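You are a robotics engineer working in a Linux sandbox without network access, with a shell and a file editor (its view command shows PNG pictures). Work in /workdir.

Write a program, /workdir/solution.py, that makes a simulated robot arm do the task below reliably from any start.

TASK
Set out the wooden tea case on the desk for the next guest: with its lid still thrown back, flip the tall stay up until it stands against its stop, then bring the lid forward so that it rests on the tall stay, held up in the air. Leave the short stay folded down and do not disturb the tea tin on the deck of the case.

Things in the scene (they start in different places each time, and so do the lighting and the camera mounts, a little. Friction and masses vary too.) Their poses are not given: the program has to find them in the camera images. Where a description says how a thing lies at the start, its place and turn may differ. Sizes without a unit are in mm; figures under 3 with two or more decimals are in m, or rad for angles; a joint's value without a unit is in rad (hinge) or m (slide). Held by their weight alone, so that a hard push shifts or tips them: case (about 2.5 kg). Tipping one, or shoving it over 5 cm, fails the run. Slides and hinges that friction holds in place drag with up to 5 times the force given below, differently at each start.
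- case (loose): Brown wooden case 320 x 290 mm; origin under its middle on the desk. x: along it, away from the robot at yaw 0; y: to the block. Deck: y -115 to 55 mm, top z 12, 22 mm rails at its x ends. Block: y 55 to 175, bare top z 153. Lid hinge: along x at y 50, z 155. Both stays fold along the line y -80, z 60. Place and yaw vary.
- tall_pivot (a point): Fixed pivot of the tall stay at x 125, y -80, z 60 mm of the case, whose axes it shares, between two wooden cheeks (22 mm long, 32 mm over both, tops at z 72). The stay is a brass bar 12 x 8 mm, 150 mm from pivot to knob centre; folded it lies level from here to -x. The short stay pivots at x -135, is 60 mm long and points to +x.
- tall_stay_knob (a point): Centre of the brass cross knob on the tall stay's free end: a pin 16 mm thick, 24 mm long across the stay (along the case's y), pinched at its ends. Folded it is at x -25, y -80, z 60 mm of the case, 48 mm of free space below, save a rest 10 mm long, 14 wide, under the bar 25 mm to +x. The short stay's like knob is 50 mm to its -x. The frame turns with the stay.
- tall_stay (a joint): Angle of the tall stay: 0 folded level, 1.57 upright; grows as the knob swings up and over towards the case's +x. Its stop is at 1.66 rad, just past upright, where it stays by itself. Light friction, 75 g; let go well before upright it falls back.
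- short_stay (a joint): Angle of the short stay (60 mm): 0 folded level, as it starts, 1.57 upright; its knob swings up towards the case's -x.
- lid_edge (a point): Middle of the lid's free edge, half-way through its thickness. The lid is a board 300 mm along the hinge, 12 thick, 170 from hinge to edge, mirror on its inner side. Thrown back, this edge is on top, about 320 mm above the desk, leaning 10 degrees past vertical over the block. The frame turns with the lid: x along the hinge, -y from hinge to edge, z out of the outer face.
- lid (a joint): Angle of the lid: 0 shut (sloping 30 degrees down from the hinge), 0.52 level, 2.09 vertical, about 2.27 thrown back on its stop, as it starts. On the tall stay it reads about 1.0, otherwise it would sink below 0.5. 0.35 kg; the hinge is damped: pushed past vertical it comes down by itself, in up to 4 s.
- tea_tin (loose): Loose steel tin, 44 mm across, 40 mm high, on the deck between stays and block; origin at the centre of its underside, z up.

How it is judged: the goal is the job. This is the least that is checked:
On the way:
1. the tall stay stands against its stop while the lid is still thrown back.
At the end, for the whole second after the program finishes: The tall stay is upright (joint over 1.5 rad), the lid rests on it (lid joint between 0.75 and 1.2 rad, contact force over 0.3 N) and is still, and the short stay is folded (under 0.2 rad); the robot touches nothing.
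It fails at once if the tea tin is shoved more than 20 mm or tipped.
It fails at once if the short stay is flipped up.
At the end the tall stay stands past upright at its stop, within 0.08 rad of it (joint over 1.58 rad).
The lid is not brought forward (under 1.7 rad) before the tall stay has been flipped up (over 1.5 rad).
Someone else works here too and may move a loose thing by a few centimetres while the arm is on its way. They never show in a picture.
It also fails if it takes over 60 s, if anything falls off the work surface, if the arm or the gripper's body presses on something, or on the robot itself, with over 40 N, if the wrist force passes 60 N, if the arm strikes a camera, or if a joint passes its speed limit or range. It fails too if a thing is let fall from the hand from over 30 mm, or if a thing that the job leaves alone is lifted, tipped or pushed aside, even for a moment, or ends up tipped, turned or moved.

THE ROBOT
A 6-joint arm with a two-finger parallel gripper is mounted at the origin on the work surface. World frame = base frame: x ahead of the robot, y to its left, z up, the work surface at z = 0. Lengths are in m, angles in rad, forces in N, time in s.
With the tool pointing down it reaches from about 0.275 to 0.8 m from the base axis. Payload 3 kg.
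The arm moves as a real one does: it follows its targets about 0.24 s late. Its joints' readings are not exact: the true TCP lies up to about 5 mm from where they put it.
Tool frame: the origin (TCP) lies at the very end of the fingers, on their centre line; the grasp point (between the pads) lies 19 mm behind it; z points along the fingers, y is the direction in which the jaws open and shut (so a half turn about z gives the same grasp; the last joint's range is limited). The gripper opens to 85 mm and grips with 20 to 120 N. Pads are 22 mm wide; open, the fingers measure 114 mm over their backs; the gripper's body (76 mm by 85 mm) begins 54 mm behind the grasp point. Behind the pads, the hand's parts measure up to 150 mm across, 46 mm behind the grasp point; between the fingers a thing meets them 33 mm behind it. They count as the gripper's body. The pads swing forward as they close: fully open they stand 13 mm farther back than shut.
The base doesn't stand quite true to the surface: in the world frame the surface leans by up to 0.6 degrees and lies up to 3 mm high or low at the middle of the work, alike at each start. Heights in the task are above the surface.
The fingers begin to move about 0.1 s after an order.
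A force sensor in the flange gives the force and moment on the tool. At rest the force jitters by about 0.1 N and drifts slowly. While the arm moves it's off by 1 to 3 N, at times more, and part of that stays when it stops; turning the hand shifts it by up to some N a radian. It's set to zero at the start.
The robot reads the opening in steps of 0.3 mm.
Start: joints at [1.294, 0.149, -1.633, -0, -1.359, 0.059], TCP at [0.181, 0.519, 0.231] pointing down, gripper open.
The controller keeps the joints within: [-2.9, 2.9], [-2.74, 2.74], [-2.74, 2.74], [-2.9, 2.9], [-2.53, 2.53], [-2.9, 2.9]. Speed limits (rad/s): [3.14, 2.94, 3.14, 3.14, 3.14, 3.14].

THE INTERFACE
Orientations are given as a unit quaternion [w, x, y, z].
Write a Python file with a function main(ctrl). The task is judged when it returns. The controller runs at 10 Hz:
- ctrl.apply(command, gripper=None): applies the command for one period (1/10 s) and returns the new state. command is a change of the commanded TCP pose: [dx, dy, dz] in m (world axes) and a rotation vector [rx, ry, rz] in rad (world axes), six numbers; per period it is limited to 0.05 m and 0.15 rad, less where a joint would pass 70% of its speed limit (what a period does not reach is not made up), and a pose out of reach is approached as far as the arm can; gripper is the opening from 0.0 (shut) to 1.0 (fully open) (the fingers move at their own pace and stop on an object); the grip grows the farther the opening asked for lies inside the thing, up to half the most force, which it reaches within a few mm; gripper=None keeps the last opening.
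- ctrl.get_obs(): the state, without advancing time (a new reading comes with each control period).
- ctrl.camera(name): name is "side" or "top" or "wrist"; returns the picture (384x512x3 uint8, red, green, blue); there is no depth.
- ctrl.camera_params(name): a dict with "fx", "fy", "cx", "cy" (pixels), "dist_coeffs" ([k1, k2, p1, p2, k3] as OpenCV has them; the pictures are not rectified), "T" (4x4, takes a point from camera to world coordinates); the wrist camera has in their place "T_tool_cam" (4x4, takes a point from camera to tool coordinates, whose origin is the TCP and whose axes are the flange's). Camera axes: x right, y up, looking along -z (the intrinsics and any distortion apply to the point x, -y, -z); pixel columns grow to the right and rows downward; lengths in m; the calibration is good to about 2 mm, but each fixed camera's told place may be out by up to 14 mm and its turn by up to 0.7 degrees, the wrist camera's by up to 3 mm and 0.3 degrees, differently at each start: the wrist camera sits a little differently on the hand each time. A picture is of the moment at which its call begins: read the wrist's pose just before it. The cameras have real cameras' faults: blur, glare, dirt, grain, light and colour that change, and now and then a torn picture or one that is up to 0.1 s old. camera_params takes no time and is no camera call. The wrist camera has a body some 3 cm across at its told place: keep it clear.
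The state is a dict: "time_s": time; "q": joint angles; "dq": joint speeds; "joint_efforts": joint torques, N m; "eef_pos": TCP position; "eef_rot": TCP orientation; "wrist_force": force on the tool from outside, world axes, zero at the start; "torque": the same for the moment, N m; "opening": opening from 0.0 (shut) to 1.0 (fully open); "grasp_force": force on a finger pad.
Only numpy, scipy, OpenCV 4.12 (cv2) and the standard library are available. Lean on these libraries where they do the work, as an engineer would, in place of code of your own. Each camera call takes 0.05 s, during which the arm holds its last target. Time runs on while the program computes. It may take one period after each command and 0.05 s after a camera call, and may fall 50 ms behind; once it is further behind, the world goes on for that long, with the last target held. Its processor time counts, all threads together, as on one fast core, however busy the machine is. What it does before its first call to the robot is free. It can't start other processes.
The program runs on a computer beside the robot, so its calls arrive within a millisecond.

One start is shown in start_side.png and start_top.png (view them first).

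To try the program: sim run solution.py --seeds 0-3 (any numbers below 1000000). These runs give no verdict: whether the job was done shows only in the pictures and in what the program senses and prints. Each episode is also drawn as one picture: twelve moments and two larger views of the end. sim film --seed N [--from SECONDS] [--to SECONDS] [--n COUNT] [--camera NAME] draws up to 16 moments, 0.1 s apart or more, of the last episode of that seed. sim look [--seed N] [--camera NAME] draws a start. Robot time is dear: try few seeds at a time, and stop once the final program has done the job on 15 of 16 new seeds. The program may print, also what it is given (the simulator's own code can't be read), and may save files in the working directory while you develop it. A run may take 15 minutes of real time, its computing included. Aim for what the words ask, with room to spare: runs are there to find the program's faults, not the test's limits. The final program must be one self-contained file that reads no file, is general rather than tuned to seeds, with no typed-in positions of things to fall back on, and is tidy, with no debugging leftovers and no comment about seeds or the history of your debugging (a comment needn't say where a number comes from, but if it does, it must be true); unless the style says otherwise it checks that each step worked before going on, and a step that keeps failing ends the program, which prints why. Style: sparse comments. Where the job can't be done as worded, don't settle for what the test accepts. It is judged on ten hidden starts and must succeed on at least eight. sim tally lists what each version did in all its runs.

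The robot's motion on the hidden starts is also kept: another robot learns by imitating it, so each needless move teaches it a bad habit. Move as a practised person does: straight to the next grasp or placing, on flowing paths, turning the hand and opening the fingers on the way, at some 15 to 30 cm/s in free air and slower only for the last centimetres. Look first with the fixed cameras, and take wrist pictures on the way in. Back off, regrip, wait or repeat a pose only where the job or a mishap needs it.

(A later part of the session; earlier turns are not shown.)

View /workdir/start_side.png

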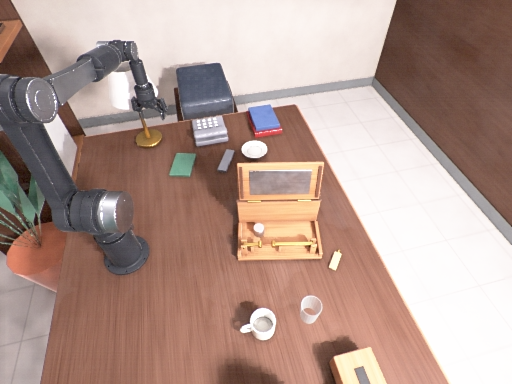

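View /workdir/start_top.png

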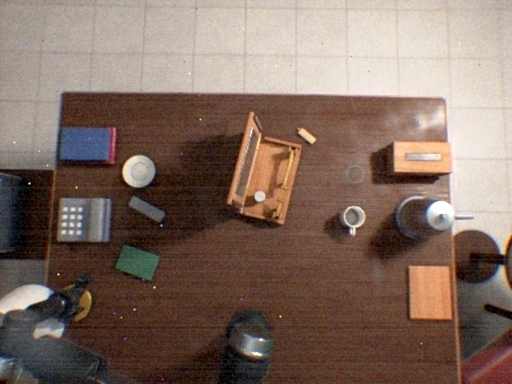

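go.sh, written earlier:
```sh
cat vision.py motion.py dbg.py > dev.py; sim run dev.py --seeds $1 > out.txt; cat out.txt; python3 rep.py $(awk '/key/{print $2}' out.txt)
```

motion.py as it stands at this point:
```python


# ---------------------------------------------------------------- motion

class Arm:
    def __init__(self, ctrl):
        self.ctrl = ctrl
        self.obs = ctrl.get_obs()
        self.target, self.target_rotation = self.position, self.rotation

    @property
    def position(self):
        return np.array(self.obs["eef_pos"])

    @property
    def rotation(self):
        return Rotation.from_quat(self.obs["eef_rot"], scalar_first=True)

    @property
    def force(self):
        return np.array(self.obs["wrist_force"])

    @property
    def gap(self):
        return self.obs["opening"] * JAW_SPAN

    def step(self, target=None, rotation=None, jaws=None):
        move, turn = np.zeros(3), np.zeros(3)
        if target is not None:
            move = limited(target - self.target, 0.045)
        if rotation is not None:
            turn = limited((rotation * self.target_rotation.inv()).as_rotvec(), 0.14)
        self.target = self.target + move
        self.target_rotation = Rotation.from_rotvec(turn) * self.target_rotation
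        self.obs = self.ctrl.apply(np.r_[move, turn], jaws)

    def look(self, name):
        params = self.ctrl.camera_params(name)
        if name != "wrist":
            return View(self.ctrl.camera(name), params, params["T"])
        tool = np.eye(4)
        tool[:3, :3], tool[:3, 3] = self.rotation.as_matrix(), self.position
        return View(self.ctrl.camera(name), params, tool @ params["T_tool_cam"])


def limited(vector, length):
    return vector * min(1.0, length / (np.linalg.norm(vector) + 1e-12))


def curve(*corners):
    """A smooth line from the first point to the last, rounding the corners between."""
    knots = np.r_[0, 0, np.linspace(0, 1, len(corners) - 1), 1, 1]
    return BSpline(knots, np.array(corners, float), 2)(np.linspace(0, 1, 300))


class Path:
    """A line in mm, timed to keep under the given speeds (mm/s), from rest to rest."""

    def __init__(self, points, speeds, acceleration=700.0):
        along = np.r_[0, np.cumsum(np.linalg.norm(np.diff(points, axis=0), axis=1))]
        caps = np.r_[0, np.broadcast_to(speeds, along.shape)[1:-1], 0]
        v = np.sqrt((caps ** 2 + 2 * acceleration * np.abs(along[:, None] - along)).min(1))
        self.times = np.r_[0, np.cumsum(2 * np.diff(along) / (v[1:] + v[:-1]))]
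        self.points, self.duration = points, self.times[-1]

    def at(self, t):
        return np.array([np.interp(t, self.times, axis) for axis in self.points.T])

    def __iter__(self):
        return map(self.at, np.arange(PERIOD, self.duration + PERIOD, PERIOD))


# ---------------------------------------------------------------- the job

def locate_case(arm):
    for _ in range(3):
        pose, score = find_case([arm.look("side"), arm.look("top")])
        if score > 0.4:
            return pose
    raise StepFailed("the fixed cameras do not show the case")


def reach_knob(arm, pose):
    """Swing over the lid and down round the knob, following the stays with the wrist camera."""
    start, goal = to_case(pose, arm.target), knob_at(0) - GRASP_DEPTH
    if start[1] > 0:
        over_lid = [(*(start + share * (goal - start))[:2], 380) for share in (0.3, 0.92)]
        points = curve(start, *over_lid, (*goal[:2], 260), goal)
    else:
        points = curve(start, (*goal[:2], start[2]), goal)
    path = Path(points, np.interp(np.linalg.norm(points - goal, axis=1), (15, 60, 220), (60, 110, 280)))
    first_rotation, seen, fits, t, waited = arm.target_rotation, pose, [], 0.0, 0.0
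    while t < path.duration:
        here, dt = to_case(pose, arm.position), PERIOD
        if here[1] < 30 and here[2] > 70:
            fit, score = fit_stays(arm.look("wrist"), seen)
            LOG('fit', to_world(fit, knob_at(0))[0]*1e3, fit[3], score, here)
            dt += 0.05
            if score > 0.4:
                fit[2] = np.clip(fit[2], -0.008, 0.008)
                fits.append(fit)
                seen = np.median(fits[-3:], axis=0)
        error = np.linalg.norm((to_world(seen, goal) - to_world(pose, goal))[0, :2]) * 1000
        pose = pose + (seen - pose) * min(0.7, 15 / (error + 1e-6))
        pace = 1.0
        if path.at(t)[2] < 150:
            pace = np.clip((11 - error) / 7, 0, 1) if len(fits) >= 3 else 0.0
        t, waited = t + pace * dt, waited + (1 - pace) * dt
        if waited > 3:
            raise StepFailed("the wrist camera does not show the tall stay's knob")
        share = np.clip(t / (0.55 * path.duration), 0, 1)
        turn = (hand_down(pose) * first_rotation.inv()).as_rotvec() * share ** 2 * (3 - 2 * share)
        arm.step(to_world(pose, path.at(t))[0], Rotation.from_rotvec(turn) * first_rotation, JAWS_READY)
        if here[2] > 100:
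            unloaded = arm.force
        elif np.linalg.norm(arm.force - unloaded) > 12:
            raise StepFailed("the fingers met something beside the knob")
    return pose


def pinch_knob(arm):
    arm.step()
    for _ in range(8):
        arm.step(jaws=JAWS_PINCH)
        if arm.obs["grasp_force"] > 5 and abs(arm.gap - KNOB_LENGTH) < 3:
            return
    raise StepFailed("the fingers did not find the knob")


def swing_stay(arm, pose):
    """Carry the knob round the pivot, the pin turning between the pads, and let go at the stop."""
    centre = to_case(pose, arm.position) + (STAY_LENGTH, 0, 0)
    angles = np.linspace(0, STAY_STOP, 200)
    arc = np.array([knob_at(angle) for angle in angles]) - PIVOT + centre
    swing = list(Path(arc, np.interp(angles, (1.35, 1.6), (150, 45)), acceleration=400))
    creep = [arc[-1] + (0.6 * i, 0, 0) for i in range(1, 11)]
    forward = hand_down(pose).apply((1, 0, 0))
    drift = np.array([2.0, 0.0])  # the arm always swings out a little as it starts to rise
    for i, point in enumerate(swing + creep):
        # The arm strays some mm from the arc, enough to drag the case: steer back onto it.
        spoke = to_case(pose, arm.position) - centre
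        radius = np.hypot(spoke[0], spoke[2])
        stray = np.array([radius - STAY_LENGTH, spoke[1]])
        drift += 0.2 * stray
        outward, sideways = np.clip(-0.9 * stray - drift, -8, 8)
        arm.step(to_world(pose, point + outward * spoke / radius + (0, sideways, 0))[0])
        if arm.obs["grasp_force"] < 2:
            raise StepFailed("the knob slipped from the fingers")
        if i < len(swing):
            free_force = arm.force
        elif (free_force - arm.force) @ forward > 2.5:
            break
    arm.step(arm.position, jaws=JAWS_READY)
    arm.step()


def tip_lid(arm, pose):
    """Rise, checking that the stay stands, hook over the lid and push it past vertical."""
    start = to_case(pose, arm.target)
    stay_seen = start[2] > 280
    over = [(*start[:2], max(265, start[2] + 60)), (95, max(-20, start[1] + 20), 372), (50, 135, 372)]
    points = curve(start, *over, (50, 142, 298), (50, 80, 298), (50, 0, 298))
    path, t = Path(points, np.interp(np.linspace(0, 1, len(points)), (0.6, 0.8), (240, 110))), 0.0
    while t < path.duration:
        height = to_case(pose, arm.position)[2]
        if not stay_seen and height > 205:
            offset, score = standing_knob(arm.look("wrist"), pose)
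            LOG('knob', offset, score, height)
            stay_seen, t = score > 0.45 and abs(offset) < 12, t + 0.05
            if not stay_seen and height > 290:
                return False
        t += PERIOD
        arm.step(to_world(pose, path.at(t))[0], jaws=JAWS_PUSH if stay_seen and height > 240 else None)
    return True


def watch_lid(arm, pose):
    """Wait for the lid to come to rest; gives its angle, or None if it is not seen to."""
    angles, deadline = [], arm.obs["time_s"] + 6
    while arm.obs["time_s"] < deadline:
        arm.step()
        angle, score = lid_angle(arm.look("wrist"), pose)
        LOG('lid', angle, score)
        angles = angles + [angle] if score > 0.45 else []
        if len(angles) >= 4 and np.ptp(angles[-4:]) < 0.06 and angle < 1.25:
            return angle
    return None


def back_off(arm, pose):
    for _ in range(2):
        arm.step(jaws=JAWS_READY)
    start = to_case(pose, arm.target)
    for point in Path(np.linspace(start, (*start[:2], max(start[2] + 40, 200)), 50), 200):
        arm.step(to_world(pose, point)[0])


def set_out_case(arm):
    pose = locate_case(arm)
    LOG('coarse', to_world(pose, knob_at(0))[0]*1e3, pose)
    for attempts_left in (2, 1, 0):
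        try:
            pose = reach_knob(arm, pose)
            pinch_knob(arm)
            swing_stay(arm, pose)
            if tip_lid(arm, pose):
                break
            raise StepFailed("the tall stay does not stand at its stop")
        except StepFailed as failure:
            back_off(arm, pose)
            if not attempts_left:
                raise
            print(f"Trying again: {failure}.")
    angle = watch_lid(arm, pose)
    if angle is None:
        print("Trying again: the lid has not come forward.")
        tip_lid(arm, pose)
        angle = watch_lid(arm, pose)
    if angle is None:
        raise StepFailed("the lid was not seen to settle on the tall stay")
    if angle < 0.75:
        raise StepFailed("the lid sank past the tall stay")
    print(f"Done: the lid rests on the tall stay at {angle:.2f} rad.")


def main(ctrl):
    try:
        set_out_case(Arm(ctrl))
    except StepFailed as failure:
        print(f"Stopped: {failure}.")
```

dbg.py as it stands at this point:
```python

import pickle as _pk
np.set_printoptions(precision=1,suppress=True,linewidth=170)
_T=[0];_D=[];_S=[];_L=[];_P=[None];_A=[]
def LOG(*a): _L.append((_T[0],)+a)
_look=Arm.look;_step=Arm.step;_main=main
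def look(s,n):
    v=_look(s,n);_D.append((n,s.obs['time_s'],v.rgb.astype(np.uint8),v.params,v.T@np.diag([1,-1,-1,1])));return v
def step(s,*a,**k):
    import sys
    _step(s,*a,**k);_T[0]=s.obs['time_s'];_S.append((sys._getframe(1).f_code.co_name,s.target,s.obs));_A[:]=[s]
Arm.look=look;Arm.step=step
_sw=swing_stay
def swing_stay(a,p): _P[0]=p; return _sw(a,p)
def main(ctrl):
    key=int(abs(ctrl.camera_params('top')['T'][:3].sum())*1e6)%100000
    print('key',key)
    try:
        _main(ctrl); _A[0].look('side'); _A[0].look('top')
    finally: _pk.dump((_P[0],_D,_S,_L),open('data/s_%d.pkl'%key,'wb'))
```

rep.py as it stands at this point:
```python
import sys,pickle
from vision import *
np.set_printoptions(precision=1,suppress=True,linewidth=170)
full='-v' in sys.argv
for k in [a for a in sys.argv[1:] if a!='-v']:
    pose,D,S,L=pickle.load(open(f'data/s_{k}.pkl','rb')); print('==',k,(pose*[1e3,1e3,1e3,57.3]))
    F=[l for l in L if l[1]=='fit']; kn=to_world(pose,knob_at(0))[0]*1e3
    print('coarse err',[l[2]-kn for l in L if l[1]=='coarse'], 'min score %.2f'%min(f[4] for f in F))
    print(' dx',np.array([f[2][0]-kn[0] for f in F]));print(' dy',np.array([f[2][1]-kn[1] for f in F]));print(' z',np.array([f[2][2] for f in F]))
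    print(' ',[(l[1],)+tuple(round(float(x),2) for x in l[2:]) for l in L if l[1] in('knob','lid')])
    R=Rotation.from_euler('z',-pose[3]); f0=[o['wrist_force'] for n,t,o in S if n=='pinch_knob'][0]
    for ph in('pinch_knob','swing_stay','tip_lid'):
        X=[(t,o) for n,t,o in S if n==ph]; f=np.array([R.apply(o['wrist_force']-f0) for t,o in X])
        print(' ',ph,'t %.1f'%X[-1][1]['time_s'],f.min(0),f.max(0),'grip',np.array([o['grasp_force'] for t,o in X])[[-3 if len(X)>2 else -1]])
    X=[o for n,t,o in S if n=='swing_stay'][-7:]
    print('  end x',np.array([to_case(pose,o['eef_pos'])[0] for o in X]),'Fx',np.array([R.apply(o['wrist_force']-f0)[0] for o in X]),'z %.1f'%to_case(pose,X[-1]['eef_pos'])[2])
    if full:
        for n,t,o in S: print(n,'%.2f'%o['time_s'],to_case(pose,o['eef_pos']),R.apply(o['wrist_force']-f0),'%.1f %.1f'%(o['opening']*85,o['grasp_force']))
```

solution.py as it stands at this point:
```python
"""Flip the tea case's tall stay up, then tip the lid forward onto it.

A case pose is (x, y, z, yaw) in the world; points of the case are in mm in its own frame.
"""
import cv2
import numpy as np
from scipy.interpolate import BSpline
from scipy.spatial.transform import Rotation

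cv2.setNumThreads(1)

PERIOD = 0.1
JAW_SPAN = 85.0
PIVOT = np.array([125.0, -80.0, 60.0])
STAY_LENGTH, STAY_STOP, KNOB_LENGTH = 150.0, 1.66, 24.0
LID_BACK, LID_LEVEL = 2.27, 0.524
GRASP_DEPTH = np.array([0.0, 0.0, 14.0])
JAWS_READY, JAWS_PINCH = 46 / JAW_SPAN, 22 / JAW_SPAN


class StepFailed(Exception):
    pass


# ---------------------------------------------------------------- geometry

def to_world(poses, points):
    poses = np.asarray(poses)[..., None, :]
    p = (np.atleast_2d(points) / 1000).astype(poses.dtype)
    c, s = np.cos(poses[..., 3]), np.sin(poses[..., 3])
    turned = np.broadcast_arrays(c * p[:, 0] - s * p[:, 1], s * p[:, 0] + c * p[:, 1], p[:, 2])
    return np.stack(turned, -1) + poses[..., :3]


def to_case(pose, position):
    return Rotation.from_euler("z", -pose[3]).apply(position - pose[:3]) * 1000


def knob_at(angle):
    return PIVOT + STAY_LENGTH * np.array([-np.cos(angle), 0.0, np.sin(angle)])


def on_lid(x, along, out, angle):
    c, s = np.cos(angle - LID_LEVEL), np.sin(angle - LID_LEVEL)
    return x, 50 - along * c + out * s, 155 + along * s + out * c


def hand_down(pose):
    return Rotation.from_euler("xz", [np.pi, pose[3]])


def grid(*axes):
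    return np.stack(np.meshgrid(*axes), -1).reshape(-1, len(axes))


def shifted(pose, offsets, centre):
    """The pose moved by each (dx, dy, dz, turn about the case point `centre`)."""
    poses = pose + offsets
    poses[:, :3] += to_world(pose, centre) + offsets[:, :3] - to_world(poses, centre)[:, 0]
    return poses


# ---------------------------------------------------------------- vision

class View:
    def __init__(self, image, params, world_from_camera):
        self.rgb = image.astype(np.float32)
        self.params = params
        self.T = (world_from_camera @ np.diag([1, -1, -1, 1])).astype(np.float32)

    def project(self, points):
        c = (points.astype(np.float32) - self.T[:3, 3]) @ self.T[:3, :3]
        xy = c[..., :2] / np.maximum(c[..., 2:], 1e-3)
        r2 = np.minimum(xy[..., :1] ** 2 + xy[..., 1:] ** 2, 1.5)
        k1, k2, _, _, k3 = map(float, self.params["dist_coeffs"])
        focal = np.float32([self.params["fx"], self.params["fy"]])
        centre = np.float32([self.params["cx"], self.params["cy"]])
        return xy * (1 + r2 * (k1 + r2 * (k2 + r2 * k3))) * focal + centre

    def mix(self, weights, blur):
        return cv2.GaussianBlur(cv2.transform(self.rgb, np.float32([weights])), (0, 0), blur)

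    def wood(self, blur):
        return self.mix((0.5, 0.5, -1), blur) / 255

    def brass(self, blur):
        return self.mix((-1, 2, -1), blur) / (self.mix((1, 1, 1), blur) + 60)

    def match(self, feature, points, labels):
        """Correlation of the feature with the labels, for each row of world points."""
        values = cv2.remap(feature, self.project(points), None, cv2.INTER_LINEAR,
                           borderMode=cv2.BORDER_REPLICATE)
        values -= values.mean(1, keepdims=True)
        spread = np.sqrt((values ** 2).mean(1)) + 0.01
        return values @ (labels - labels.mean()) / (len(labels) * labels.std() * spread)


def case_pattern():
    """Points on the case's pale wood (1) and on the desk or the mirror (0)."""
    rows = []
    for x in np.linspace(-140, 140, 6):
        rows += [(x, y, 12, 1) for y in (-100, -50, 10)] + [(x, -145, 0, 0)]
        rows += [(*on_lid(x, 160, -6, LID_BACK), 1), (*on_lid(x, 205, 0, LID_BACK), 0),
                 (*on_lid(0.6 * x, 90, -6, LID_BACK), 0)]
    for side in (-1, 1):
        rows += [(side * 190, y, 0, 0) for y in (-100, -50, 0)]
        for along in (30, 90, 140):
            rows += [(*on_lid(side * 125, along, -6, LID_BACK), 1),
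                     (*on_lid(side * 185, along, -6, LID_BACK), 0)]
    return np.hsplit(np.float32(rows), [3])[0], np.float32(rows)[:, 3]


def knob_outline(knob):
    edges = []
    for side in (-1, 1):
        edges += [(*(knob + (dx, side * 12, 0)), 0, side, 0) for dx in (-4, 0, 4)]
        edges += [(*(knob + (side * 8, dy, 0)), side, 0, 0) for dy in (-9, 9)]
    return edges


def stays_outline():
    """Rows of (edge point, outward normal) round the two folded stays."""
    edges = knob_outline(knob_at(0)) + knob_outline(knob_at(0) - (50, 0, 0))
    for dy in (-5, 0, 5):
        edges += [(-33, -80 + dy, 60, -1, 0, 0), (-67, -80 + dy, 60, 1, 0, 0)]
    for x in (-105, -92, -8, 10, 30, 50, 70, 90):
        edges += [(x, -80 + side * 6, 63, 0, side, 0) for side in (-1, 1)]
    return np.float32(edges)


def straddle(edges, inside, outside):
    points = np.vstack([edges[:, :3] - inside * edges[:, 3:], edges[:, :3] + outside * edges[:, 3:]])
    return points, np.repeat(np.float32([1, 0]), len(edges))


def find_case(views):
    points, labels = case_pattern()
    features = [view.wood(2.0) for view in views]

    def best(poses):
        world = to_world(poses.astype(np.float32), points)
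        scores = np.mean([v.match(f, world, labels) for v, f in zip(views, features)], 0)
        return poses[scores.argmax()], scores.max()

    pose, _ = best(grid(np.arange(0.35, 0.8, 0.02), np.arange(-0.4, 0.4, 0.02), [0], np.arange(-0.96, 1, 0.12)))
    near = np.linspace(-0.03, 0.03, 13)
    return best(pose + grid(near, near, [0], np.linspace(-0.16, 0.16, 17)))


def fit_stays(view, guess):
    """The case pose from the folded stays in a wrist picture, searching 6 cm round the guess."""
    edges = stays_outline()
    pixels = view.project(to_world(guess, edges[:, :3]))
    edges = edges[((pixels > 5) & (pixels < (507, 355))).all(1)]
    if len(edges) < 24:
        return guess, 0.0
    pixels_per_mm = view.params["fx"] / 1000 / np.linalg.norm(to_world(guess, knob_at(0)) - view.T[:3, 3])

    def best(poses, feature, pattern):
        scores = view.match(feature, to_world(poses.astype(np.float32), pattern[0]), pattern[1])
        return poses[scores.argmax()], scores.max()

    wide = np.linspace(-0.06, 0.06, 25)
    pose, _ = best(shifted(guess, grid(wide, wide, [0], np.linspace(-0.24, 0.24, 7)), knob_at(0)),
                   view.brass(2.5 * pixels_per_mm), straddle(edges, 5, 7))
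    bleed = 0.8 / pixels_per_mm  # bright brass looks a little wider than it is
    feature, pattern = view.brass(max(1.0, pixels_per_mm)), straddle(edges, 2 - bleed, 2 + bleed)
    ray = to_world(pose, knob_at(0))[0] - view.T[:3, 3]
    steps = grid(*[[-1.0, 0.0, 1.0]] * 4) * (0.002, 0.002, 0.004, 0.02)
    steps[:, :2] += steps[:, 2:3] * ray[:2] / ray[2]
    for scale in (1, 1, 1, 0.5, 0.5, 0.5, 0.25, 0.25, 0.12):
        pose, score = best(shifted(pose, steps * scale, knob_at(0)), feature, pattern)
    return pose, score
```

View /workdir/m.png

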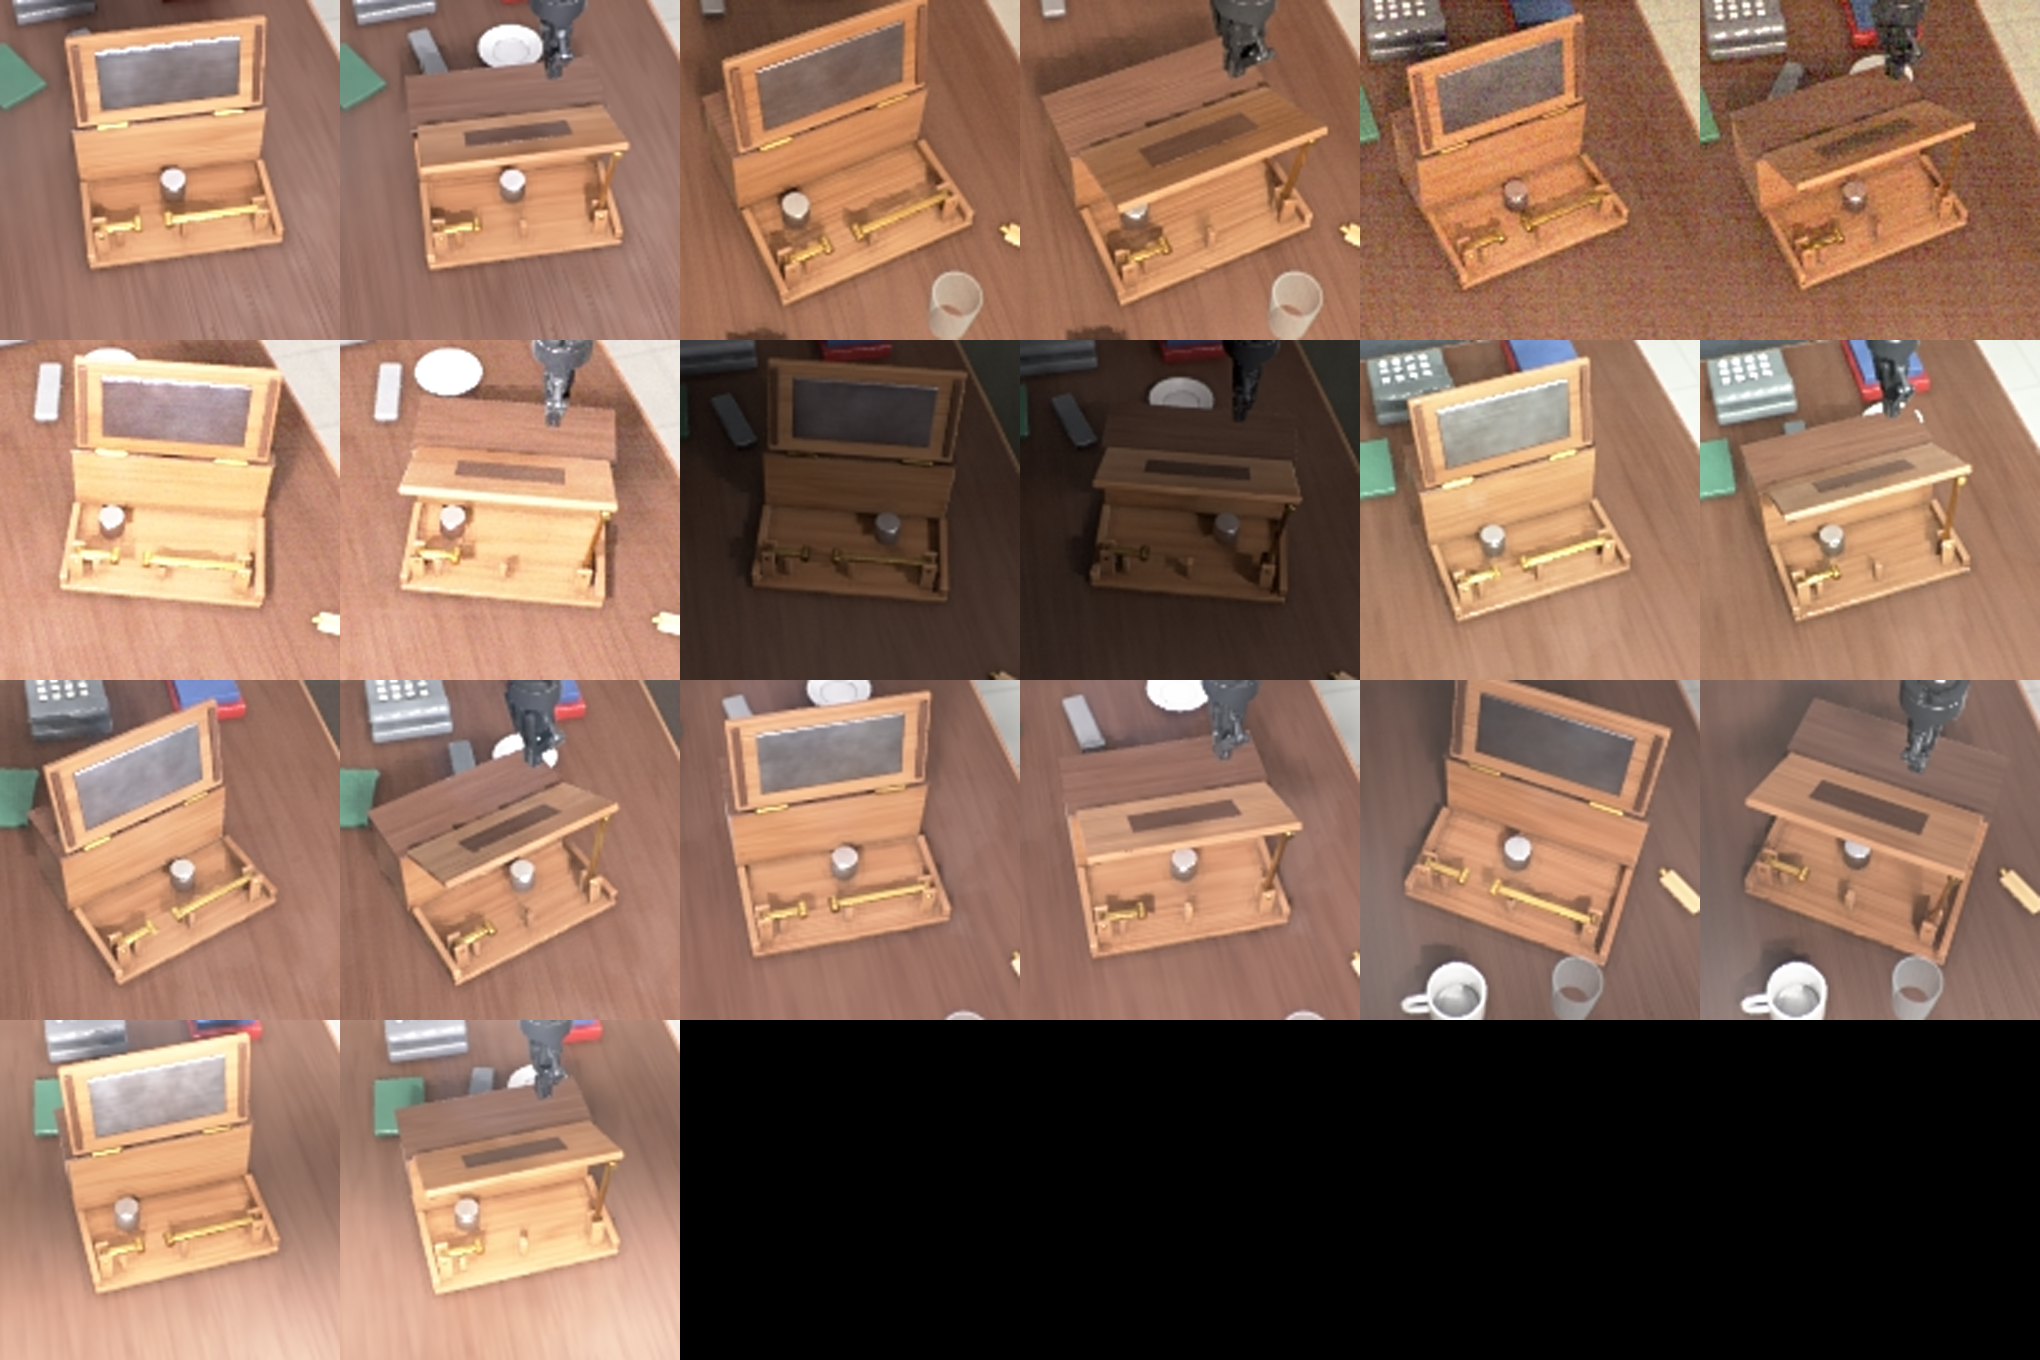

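```bash
cd /workdir; python3 - <<'E'
s=open('vision.py').read()
s=s.replace("for y in (-100, -50, 10)] + [(x, -145, 0, 0)]","for y in (-102, -50, 10)] + [(x, -132, 0, 0)]")
s=s.replace("on_lid(x, 205, 0, LID_BACK)","on_lid(x, 188, 6, LID_BACK)")
s=s.replace("side * 190, y, 0, 0","side * 182, y, 0, 0").replace("side * 185, along","side * 175, along")
s=s.replace("    return np.hsplit(np.float32(rows), [3])[0], np.float32(rows)[:, 3]","    rows = np.float32(rows)\n    return rows[:, :3], rows[:, 3]")
s=s.replace("wide = np.linspace(-0.06, 0.06, 25)","wide = np.linspace(-0.07, 0.07, 29)").replace("searching 6 cm","searching 7 cm")
open('vision.py','w').write(s)
E
cat > t5.py <<'E'
from vision import *
import pickle,glob,time
np.set_printoptions(precision=2,suppress=True,linewidth=170)
rng=np.random.default_rng(1)
for f in sorted(glob.glob('data/s_*')):
    pose,D,S,L=pickle.load(open(f,'rb'))
    c,s=find_case([View(*d[2:]) for d in D[:2]]); single=[find_case([View(*d[2:])]) for d in D[:2]]
    ts=[l[0] for l in L if l[1]=='fit']
    W=[View(*d[2:]) for d in D if d[0]=='wrist' and d[1] in ts]
    good=[];bad=[];out=[];t=time.process_time()
    for v in W:
        q,sc=fit_stays(v,pose+rng.uniform(-1,1,4)*[.05,.05,0,.15])
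        (good if np.linalg.norm(to_case(pose,to_world(q,knob_at(0))[0])[:2]-knob_at(0)[:2])<15 else bad).append(sc)
    t=(time.process_time()-t)/len(W)
    for v in W[::2]:
        a=rng.uniform(0,6.3);q,sc=fit_stays(v,pose+[.12*np.cos(a),.12*np.sin(a),0,0])
        if np.linalg.norm(to_case(pose,to_world(q,knob_at(0))[0])[:2]-knob_at(0)[:2])>15: out.append(sc)
    neg=[standing_knob(v,pose+[*(v.T[:2,3]-to_world(pose,(221,-87,0))[0,:2]),v.T[2,3]-.355,0])[1] for v in W[3:8]]
    print(f,(c-pose)*[1e3,1e3,0,57],'%.2f'%s,[int(np.linalg.norm((a-pose)[:2])*1e3) for a,_ in single],'| good %.2f'%min(good),'bad',np.array(bad),'out',np.array(out),'%.3f'%t,'knobneg %.2f'%max(neg))
E
OMP_NUM_THREADS=1 python3 t5.py
```

```text
data/s_1389.pkl [-2.72 24.75 -0.   -0.14] 0.58 [16, 36] | good 0.43 bad [] out [0.24 0.07 0.24 0.14 0.12 0.17 0.18] 0.036 knobneg 0.48
data/s_17276.pkl [ 0.82 14.08 -0.    0.57] 0.71 [29, 10] | good 0.64 bad [0.] out [0.23 0.12 0.22 0.13 0.35 0.52 0.   0.  ] 0.028 knobneg 0.36
data/s_24169.pkl [-6.56 12.   -0.    1.44] 0.65 [18, 12] | good 0.56 bad [] out [0.19 0.18 0.15 0.22 0.09 0.1  0.  ] 0.030 knobneg 0.37
data/s_35363.pkl [-0.97 14.18 -0.    1.07] 0.64 [14, 14] | good 0.49 bad [0.] out [0.13 0.   0.21 0.1  0.2  0.44 0.2  0.24] 0.027 knobneg 0.35
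data/s_45406.pkl [12.74 15.94 -0.    1.15] 0.79 [24, 20] | good 0.43 bad [] out [0.18 0.2  0.08 0.15 0.24 0.23 0.18] 0.030 knobneg 0.32
data/s_65480.pkl [-7.73  2.93 -0.    0.15] 0.62 [14, 11] | good 0.55 bad [] out [0.21 0.22 0.18 0.18 0.17 0.   0.  ] 0.035 knobneg 0.40
data/s_91185.pkl [-10.26  12.69  -0.     0.69] 0.76 [10, 16] | good 0.60 bad [] out [0.21 0.18 0.3  0.26 0.46 0.15 0.  ] 0.031 knobneg 0.40
data/s_9337.pkl [ 2.83  6.06 -0.    1.26] 0.60 [9, 29] | good 0.54 bad [0.] out [0.14 0.18 0.22 0.17 0.12 0.2  0.  ] 0.028 knobneg 0.44
data/s_94487.pkl [ 7.24 14.59 -0.    0.85] 0.70 [23, 9] | good 0.57 bad [] out [0.14 0.12 0.18 0.16 0.13 0.28 0.27 0.27] 0.032 knobneg 0.35
data/s_98675.pkl [-5.08 13.62 -0.    0.77] 0.64 [14, 28] | good 0.56 bad [0.57] out [0.   0.22 0.06 0.26 0.21 0.13 0.22] 0.032 knobneg 0.37
```

```bash
cd /workdir; python3 - <<'E'
import re
m=open('motion.py').read()
m=re.sub(r"^ *LOG\(.*\n","",m,flags=re.M)
m=m.replace("""        if score > 0.4:
            return pose""","""        if score > 0.35:
            return pose""").replace("            if score > 0.4:\n","            if score > 0.35:\n")
m=m.replace("""    first_rotation, seen, fits, t, waited = arm.target_rotation, pose, [], 0.0, 0.0
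""","""    first_rotation, free_force = arm.target_rotation, arm.force
    seen, fits, t, waited = pose, [], 0.0, 0.0
""").replace("unloaded","free_force")
m=m.replace("dt += 0.05","dt += SHUTTER")
m=m.replace("""        pace = 1.0
        if path""","""        pace = 1.0
        # Go down among the stays only when lined up with the knob.
        if path""")
m=m.replace("""            raise StepFailed("the knob slipped from the fingers")
""","""            break
""")
a=m.index("def tip_lid");b=m.index("def watch_lid")
m=m[:a]+'''def tip_lid(arm, pose, stay_seen=False):
    """Rise, checking that the stay stands, hook over the lid and push it past vertical."""
    start = to_case(pose, arm.target)
    rise = [(*start[:2], max(265, start[2] + 60)), (95, max(-20, start[1] + 20), 372)]
    points = curve(start, *rise, (50, 140, 372), (50, 148, 298), (50, 80, 298), (50, 0, 298))
    path, t = Path(points, np.interp(np.linspace(0, 1, len(points)), (0.6, 0.8), (240, 120))), 0.0
    while t < path.duration:
        height = to_case(pose, arm.position)[2]
        if not stay_seen and height > 205:
            offset, score = standing_knob(arm.look("wrist"), pose)
            t += SHUTTER
            stay_seen = score > 0.55 and abs(offset) < 12
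            if not stay_seen and height > 280:
                raise StepFailed("the tall stay does not stand at its stop")
        t += PERIOD
        arm.step(to_world(pose, path.at(t))[0], jaws=JAWS_PUSH if stay_seen and height > 240 else None)


'''+m[b:]
m=m.replace("""    for _ in range(2):
        arm.step(jaws=JAWS_READY)
    start = to_case(pose, arm.target)
    for point in Path(np.linspace(start, (*start[:2], max(start[2] + 40, 200)), 50), 200):
        arm.step(to_world(pose, point)[0])
""","""    arm.step(arm.position, jaws=JAWS_READY)
    arm.step()
    start = to_case(pose, arm.target)
    if start[2] < 180:
        for point in Path(np.linspace(start, (*start[:2], 200), 50), 200):
            arm.step(to_world(pose, point)[0])
""")
m=m.replace("""            if tip_lid(arm, pose):
                break
            raise StepFailed("the tall stay does not stand at its stop")
""","""            tip_lid(arm, pose)
            break
""")
m=m.replace("""        tip_lid(arm, pose)
        angle = watch""","""        tip_lid(arm, pose, stay_seen=True)
        angle = watch""")
m=m.replace("the lid has not come forward.","the lid was not seen to come forward.")
m=m.replace("""rests on the tall stay at {angle:.2f} rad""","""rests on the tall stay at about {angle:.1f} rad""")
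m=m.replace("# the arm always swings out a little as it starts to rise","# the arm swings out a little as it starts to rise")
v=open('vision.py').read().replace("PERIOD = 0.1\n","PERIOD, SHUTTER = 0.1, 0.05\n")
open('solution.py','w').write(v+m)
d=open('dbg.py').read()
d=d.replace("def main(ctrl):","""_fs,_sk,_la,_lc=fit_stays,standing_knob,lid_angle,locate_case
def fit_stays(v,g):
    f,s=_fs(v,g);LOG('fit',to_world(f,knob_at(0))[0]*1e3,f[3],s);return f,s
def standing_knob(v,g):
    r=_sk(v,g);LOG('knob',*r);return r
def lid_angle(v,g):
    r=_la(v,g);LOG('lid',*r);return r
def locate_case(a):
    p=_lc(a);LOG('coarse',to_world(p,knob_at(0))[0]*1e3);return p
def main(ctrl):""")
open('dbg.py','w').write(d)
E
cat > inj1.py <<'E'

# case appears to jump by 4 cm and 0.1 rad mid-descent; then the knob is dropped once
_fs2=fit_stays;_lc2=locate_case;_OFF=np.array([-.03,.028,0,.1]);_n=[0]
def locate_case(a): return _lc2(a)+_OFF
def fit_stays(v,g):
    f,s=_fs2(v,g)
    return (f+_OFF if v.T[2,3]>0.32 and _n[0]==0 else f),s
_st2=Arm.step
def _st3(s,t=None,r=None,jaws=None):
    import sys
    n=sys._getframe(1).f_code.co_name
    if n=='swing_stay':
        _n[0]+=1
        if _n[0]==7: jaws=JAWS_READY
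    _step(s,t,r,jaws);_T[0]=s.obs['time_s'];_S.append((n,s.target,s.obs));_A[:]=[s]
Arm.step=_st3
E
cat solution.py dbg.py inj1.py > dev.py; sim run dev.py --seeds 12 | tee out.txt; python3 rep.py -v $(awk '/key/{print $2}' out.txt) | awk 'NR<12 || NR%3==0'
```

```text
seed 12: stopped at 31.19 s: the program stopped with an error, or used up its computing time (31.19 s, 0.09 s of it while the program computed)
  peaks (forces smoothed over 0.04 s; joint_speed as a share of its limit): {'wrist_N': 17.92, 'joint_speed': 0.25}
  printed:
    Traceback (most recent call last):
      File "/workdir/dev.py", line 455, in main
        finally: _pk.dump((_P[0],_D,_S,_L),open('data/s_%d.pkl'%key,'wb'))
                 ~~~~~~~~^^^^^^^^^^^^^^^^^^^^^^^^^^^^^^^^^^^^^^^^^^^^^^^^^
    OSError: [Errno 27] File too large
    key 67831
    Trying again: the tall stay does not stand at its stop.
    Trying again: the lid was not seen to come forward.
    Stopped: the lid was not seen to settle on the tall stay.
seed 12 drawn, picture: /workdir/pics/film_20_12.png
1 run
Traceback (most recent call last):
  File "/workdir/rep.py", line 6, in <module>
    pose,D,S,L=pickle.load(open(f'data/s_{k}.pkl','rb')); print('==',k,(pose*[1e3,1e3,1e3,57.3]))
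                           ~~~~^^^^^^^^^^^^^^^^^^^^^^^^
FileNotFoundError: [Errno 2] No such file or directory: "data/s__pk.dump((_P[0],_D,_S,_L),open('data/s_%d.pkl'%key,'wb')).pkl"
```

View /workdir/pics/film_20_12.png

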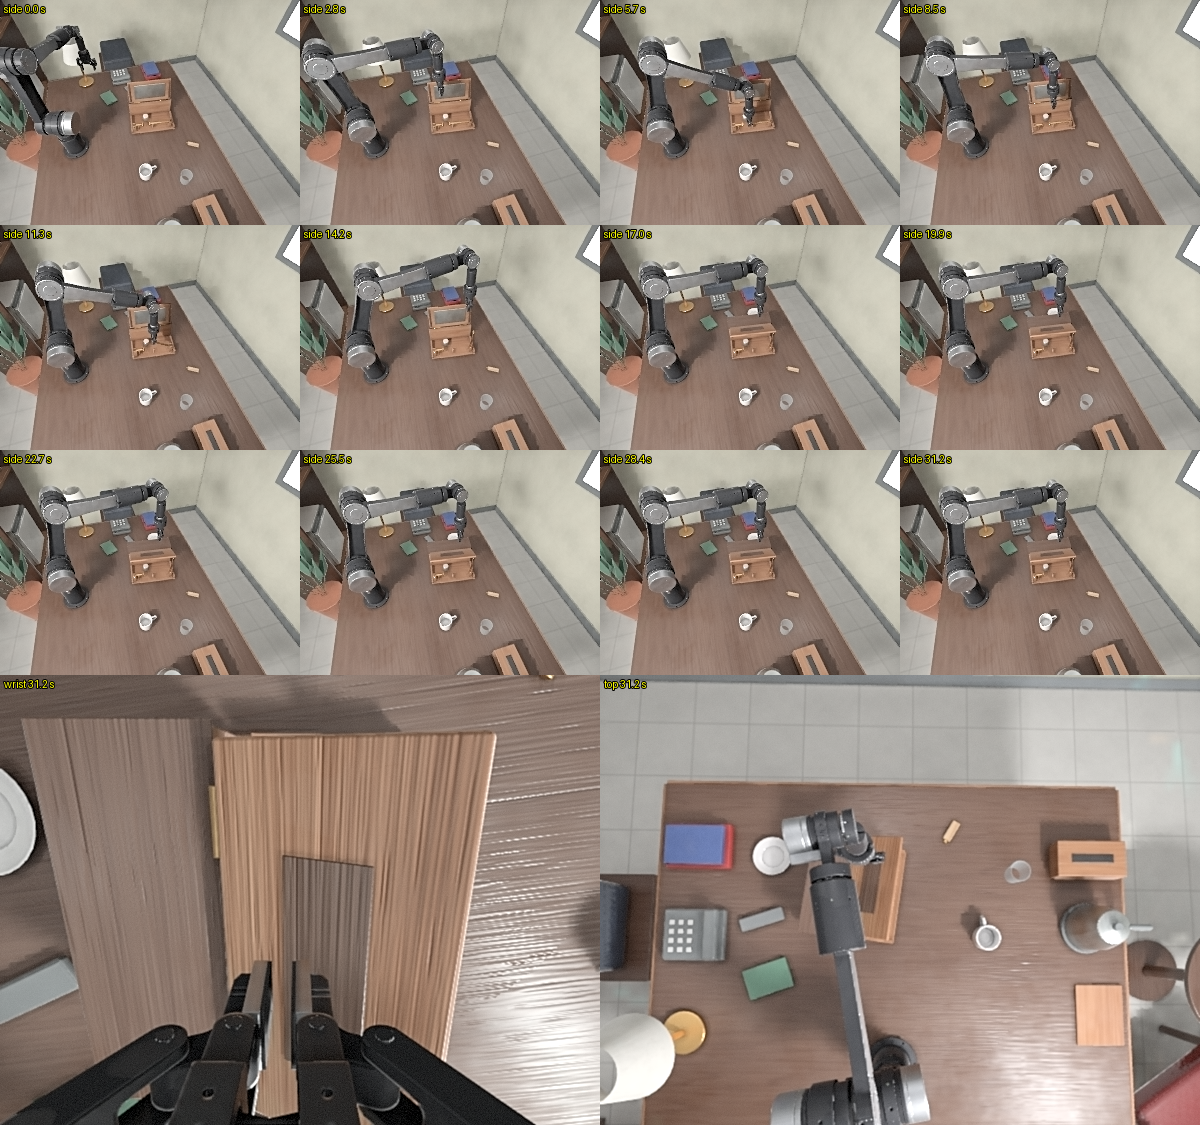

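```bash
cd /workdir; sed -i 's/_pk.dump((_P\[0\],_D,/_pk.dump((_P[0],_D[:45],/' dbg.py; sed -i 's#/key/#/^ *key/#g; s/cat vision.py motion.py/cat solution.py/' go.sh; sed -i 's/from vision/from solution/' rep.py shift.py ba.py t?.py; sh go.sh 12 | cut -c1-400; python3 - <<'E'
from solution import *
import pickle
pose,D,S,L=pickle.load(open('data/s_67831.pkl','rb'))
d=[d for d in D if d[0]=='wrist'][-1]; v=View(*d[2:])
im=d[2][...,::-1].copy()
for q in ([(150,0),(150,170),(0,170),(0,0)],[(80,55),(80,115),(0,115),(0,55)]):
    u=v.project(to_world(pose,[on_lid(x,a,6,1.0) for x,a in q])); cv2.polylines(im,[np.int32(u*8)],True,(0,255,0),1,cv2.LINE_AA,3)
g=lambda a:cv2.cvtColor(np.clip(a,0,255).astype(np.uint8),cv2.COLOR_GRAY2BGR)
cv2.imwrite('m.png',np.hstack([im,g(v.wood(2.5)*900+40),g(v.mix((1,0,-1),2.5)/(v.mix((1,1,1),2.5)+60)*700+40)]))
E
```

View /workdir/m.png

```text
seed 12: ran (13.54 s, 0.09 s of it while the program computed)
  peaks (forces smoothed over 0.04 s; joint_speed as a share of its limit): {'wrist_N': 19.2, 'joint_speed': 0.2}
  printed:
    key 67831
    Done: the lid rests on the tall stay at about 1.0 rad.
seed 12 drawn, picture: /workdir/pics/film_21_12.png
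1 run
== 67831 [566.9  86.5   3.2  -8.3]
coarse err [array([-5. , 17.7, -3.2])] min score 0.58
 dx [ 0.2  1.1  2.1  3.6  2.8  2.9  2.6  1.7  2.7  2.4  0.4  1.  -0.3 -1. ]
 dy [ 4.4  3.2  1.6  1.1  0.3 -0.1 -0.3 -0.  -0.5 -0.7 -0.1 -0.4  0.1  0.2]
 z [79.  78.5 76.5 81.  74.  73.  70.5 67.5 69.5 69.  64.5 65.5 63.  62. ]
  [('knob', -3.0, 0.78), ('lid', 0.1, 0.36), ('lid', 1.43, 0.45), ('lid', 1.28, 0.68), ('lid', 1.1, 0.72), ('lid', 1.03, 0.75), ('lid', 1.03, 0.75), ('lid', 1.03, 0.72), ('lid', 1.03, 0.73)]
  pinch_knob t 5.0 [-3.  -0.8 -0.8] [0.  1.6 5.4] grip [0.]
  swing_stay t 7.8 [-6.7 -3.5 -4.9] [ 2.7  2.3 17.3] grip [21.2]
  tip_lid t 10.9 [-1.3 -2.4 -1.9] [0.6 1.1 0.8] grip [0.1]
  end x [131.5 135.9 138.6 139.9 140.  140.1 140.7] Fx [-2.  -1.9 -0.7 -3.2 -6.1 -6.7 -0.4] z 198.2
67831 case shift mm [(-2, 0, 0.99), (-1, 0, 1.0)]
```

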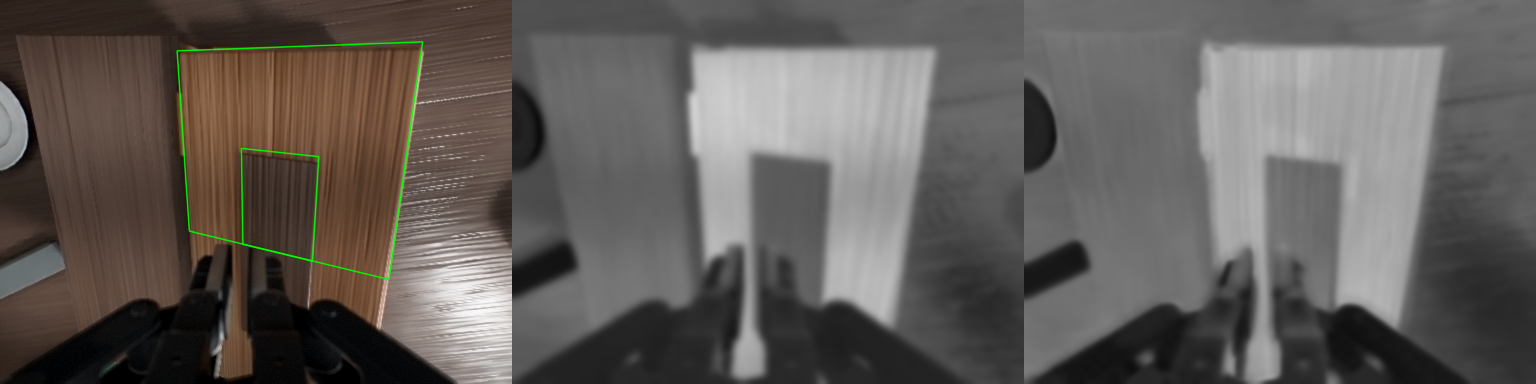

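```bash
cd /workdir; sed -i 's/_D\[:45\]/(_D if len(_D)<45 else _D[:35]+_D[-6:])/' dbg.py; cat solution.py dbg.py inj1.py > dev.py; sim run dev.py --seeds 12 | tee out.txt; python3 rep.py -v 67831 | awk 'NR<11 || (NR%2==0 && NR<150)' | cut -c1-500
```

```text
seed 12: ran (19.67 s, 0.07 s of it while the program computed)
  peaks (forces smoothed over 0.04 s; joint_speed as a share of its limit): {'wrist_N': 17.85, 'joint_speed': 0.25}
  printed:
    key 67831
    Trying again: the tall stay does not stand at its stop.
    Done: the lid rests on the tall stay at about 1.0 rad.
seed 12 drawn, picture: /workdir/pics/film_22_12.png
1 run
== 67831 [569.6  86.9   2.6  -7.8]
coarse err [array([-8.4, 17.5, -2.6])] min score 0.56
 dx [-4.  -3.1 -2.4 -1.3 -2.3 -2.3 -1.6 -2.5 -2.4 -3.1 -3.5 -2.4 -3.3 -3.6 -4.6 -3.9  6.6  4.5  9.9  4.5  4.5  1.6 -0.   3.   2.3  2.1  1.2 -0.  -0.4 -0.1]
 dy [ 1.6  1.6  1.4  1.2  0.4  0.4  0.3 -0.1  0.3 -0.1  0.2 -0.2 -0.2  0.1 -0.1  0.1  0.3  0.4 -0.2 -0.2 -0.4  0.1 -1.3 -0.6 -0.5 -0.8 -0.3  0.   0.  -0.1]
 z [68.  70.  72.  75.5 68.5 67.  69.5 66.5 66.5 64.  63.  65.4 63.5 63.  61.5 62.5 78.6 73.  86.5 74.  74.5 66.5 55.5 69.5 68.  67.5 65.  63.  62.5 60. ]
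  [('knob', -25.5, 0.19), ('knob', -28.5, 0.38), ('knob', -22.5, 0.36), ('knob', -3.0, 0.78), ('lid', 1.53, 0.36), ('lid', 1.48, 0.45), ('lid', 1.33, 0.71), ('lid', 1.1, 0.73), ('lid', 1.07, 0.71), ('lid', 1.07, 0.72), ('lid', 1.0, 0.74), ('lid', 1.0, 0.75), ('lid', 1.07, 0.71), ('lid', 1.07, 0.71), ('lid', 1.0, 0.73), ('lid', 1.0, 0.74), ('lid', 1.0, 0.72), ('lid', 1.0, 0.72)]
  pinch_knob t 10.3 [-1.5 -3.7 -0.9] [0.2 5.3 6.2] grip [0.]
  swing_stay t 13.0 [-7.  -3.7 -4.5] [ 3.9  4.9 17.5] grip [21.5]
  tip_lid t 16.2 [-2.  -2.  -1.6] [1.6 1.8 1.4] grip [0.1]
  end x [126.2 132.  136.3 139.  140.1 140.1 140.5] Fx [-2.2 -1.5 -1.6 -1.2 -5.4 -7.  -0.7] z 198.1
reach_knob 0.38 [-443.4  375.6  228.1] [ 0.  -1.5 -0.6] 72.8 0.0
reach_knob 0.57 [-436.7  369.5  238.9] [-2.3 -1.4 -1.8] 46.2 0.0
reach_knob 0.78 [-415.4  346.9  263.5] [-1.1  0.2 -1.4] 45.9 0.0
reach_knob 0.97 [-386.1  315.8  293.8] [-1.4 -0.5 -0.8] 45.9 0.0
reach_knob 1.18 [-353.9  280.9  322. ] [-1.8 -0.5 -1.2] 45.9 0.0
reach_knob 1.38 [-320.   243.3  345. ] [-0.5 -2.1 -0.6] 45.9 0.0
reach_knob 1.57 [-285.1  203.3  360.8] [-0.6 -0.5  0.6] 45.9 0.0
reach_knob 1.77 [-249.2  162.3  369.9] [-1.6 -0.2 -0.6] 45.9 0.0
reach_knob 1.98 [-211.9  121.6  374.9] [-0.2  0.4 -0.7] 45.9 0.0
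reach_knob 2.17 [-176.3   79.6  377.5] [-0.6  0.6 -0.1] 45.9 0.0
reach_knob 2.38 [-140.2   38.9  370.3] [ 0.2  0.2 -1.1] 45.9 0.0
reach_knob 2.67 [-90.7 -14.8 344.3] [0.6 0.1 0.2] 45.9 0.0
reach_knob 2.98 [-64.  -45.9 279. ] [-1.3 -0.6 -0.6] 45.9 0.0
reach_knob 3.27 [-56.  -54.3 210.1] [-0.4 -1.  -0.7] 45.9 0.0
reach_knob 3.58 [-53.2 -57.2 157.4] [-0.1 -0.5 -0.2] 45.9 0.0
reach_knob 3.88 [-51.7 -58.2 113.7] [-0.4  0.5 -1.3] 45.9 0.0
reach_knob 4.17 [-40.6 -71.4  96.1] [-1.1 -0.1  0.2] 45.9 0.0
reach_knob 4.47 [-29.1 -78.6  80.5] [-0.3  0.2 -0.2] 45.9 0.0
reach_knob 4.78 [-25.5 -79.2  62. ] [0.  0.5 0. ] 45.9 0.0
pinch_knob 4.97 [-27.9 -79.9  50.7] [0. 0. 0.] 45.9 0.0
pinch_knob 5.17 [-28.3 -80.   47.5] [-0.3  0.2 -0. ] 32.7 0.0
swing_stay 5.38 [-28.4 -80.3  47.2] [-1.9 -2.2  6.7] 23.4 19.3
swing_stay 5.58 [-28.4 -80.4  47.3] [ 3.9 -1.5  4.6] 23.4 19.2
swing_stay 5.78 [-29.5 -80.6  58.6] [-3.6 -0.8 -2.4] 23.4 19.0
swing_stay 5.97 [-18.9 -80.   88.7] [-2.7 -0.9 -1.5] 23.4 19.2
swing_stay 6.17 [ -7.4 -79.7 117. ] [-0.8 -0.   1.1] 45.9 0.0
tip_lid 6.38 [ -6.5 -79.7 116.5] [ 0.8 -0.5 -0.3] 45.9 0.0
tip_lid 6.58 [-10.  -80.5 111.8] [-0.1 -0.6 -0.8] 45.9 0.0
tip_lid 6.78 [-14.2 -81.4 130.7] [-0.5 -0.2  0.1] 45.9 0.0
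tip_lid 6.97 [ -8.9 -80.3 174.1] [ 0.2  0.5 -0.9] 45.9 0.0
tip_lid 7.17 [ -1.3 -76.6 220.4] [-2.  -0.4 -0.9] 45.9 0.0
tip_lid 7.47 [ 19.8 -65.3 288.9] [-0.5 -0.3  0.4] 45.9 0.0
back_off 7.72 [ 38.7 -54.3 316.3] [0.1 0.2 1.4] 45.9 0.0
reach_knob 8.03 [ 26.  -57.6 300.3] [ 0.3 -0.2  0.3] 45.9 0.0
reach_knob 8.32 [  6.7 -67.5 271.8] [-0.4 -1.1 -0.4] 45.9 0.0
reach_knob 8.62 [-10.4 -74.2 209.9] [-1.4 -0.7 -0.3] 45.9 0.0
reach_knob 8.93 [-17.  -76.7 160.3] [-0.5 -0.5 -0.3] 45.9 0.0
reach_knob 9.22 [-20.5 -78.6 117. ] [-0.4 -1.  -0.1] 45.9 0.0
reach_knob 9.53 [-22.2 -79.7  86. ] [ 0.1 -0.4 -0.3] 45.9 0.0
reach_knob 9.82 [-23.7 -80.4  62.1] [ 0.1 -0.  -0.6] 45.9 0.0
pinch_knob 10.03 [-24.6 -80.6  50.7] [-0.1 -0.2 -0.1] 45.9 0.0
pinch_knob 10.22 [-24.6 -80.6  47.5] [ 0.2  0.2 -0.7] 32.7 0.0
swing_stay 10.43 [-24.5 -80.5  47.3] [-1.4  4.1  4.9] 23.4 19.3
swing_stay 10.62 [-24.5 -80.5  47.3] [3.2 4.9 3.3] 23.4 19.2
swing_stay 10.82 [-25.7 -80.9  58.8] [-3.1 -1.  -2.4] 23.4 19.0
swing_stay 11.03 [-15.  -79.8  88.8] [-2.6 -0.8 -1.4] 23.4 19.2
swing_stay 11.22 [ -3.  -79.8 117.4] [ 1.6  2.5 -3.4] 23.4 19.1
swing_stay 11.43 [ 10.6 -81.  146.3] [ 1.1 -0.4 -4.4] 23.4 18.6
swing_stay 11.62 [ 32.5 -81.2 170.1] [-1.6 -3.7 -1.4] 23.4 18.9
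swing_stay 11.82 [ 59.4 -80.4 184.5] [-4.6 -1.5  2. ] 23.4 19.4
swing_stay 12.03 [ 87.1 -80.4 194.5] [-2.  -1.   0.7] 23.4 19.2
swing_stay 12.22 [110.4 -80.5 198.8] [-2.7  0.8 -0.2] 23.4 19.2
swing_stay 12.43 [126.2 -80.5 199.4] [-2.2  0.2 11.2] 23.4 20.6
swing_stay 12.62 [136.3 -80.5 198.8] [-1.6  1.3 13.8] 23.4 21.0
swing_stay 12.82 [140.1 -80.6 198.3] [-5.4  1.  17.5] 23.4 21.5
swing_stay 13.03 [140.5 -80.5 198.1] [-0.7  0.4 -0.1] 36.5 0.0
tip_lid 13.22 [140.4 -80.5 200.8] [-0.8  0.  -0.7] 45.9 0.0
tip_lid 13.43 [139.4 -80.7 211. ] [-0.5 -0.1 -1.2] 45.9 0.0
tip_lid 13.68 [135.8 -78.7 253.1] [-1.  -1.5 -1.3] 45.9 0.0
tip_lid 13.88 [125.1 -63.4 298.5] [ 0.2 -0.8  1.2] 32.7 0.0
tip_lid 14.07 [109.9 -37.6 335.5] [ 1.6 -1.2  0.3] 8.1 0.0
tip_lid 14.28 [ 92.8   2.7 360. ] [-0.3 -0.8  1.4] 8.1 0.0
tip_lid 14.47 [ 77.9  46.6 370.3] [-0.2 -0.1  0.5] 8.1 0.0
tip_lid 14.68 [ 63.4  91.1 374.4] [-0.8  0.4  0.2] 8.1 0.0
tip_lid 14.88 [ 55.5 129.1 356.6] [-1.3  0.5  0.8] 8.1 0.0
tip_lid 15.07 [ 50.6 135.  315.5] [-0.6 -0.6 -1.4] 8.1 0.0
tip_lid 15.28 [ 48.3 119.5 300.3] [-0.6  0.4 -0.5] 8.1 0.0
tip_lid 15.47 [ 49.6  93.1 299.8] [-0.3  1.5  0.9] 8.1 0.6
tip_lid 15.68 [ 50.2  67.1 299. ] [-0.4  0.8  1.2] 8.1 0.4
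```

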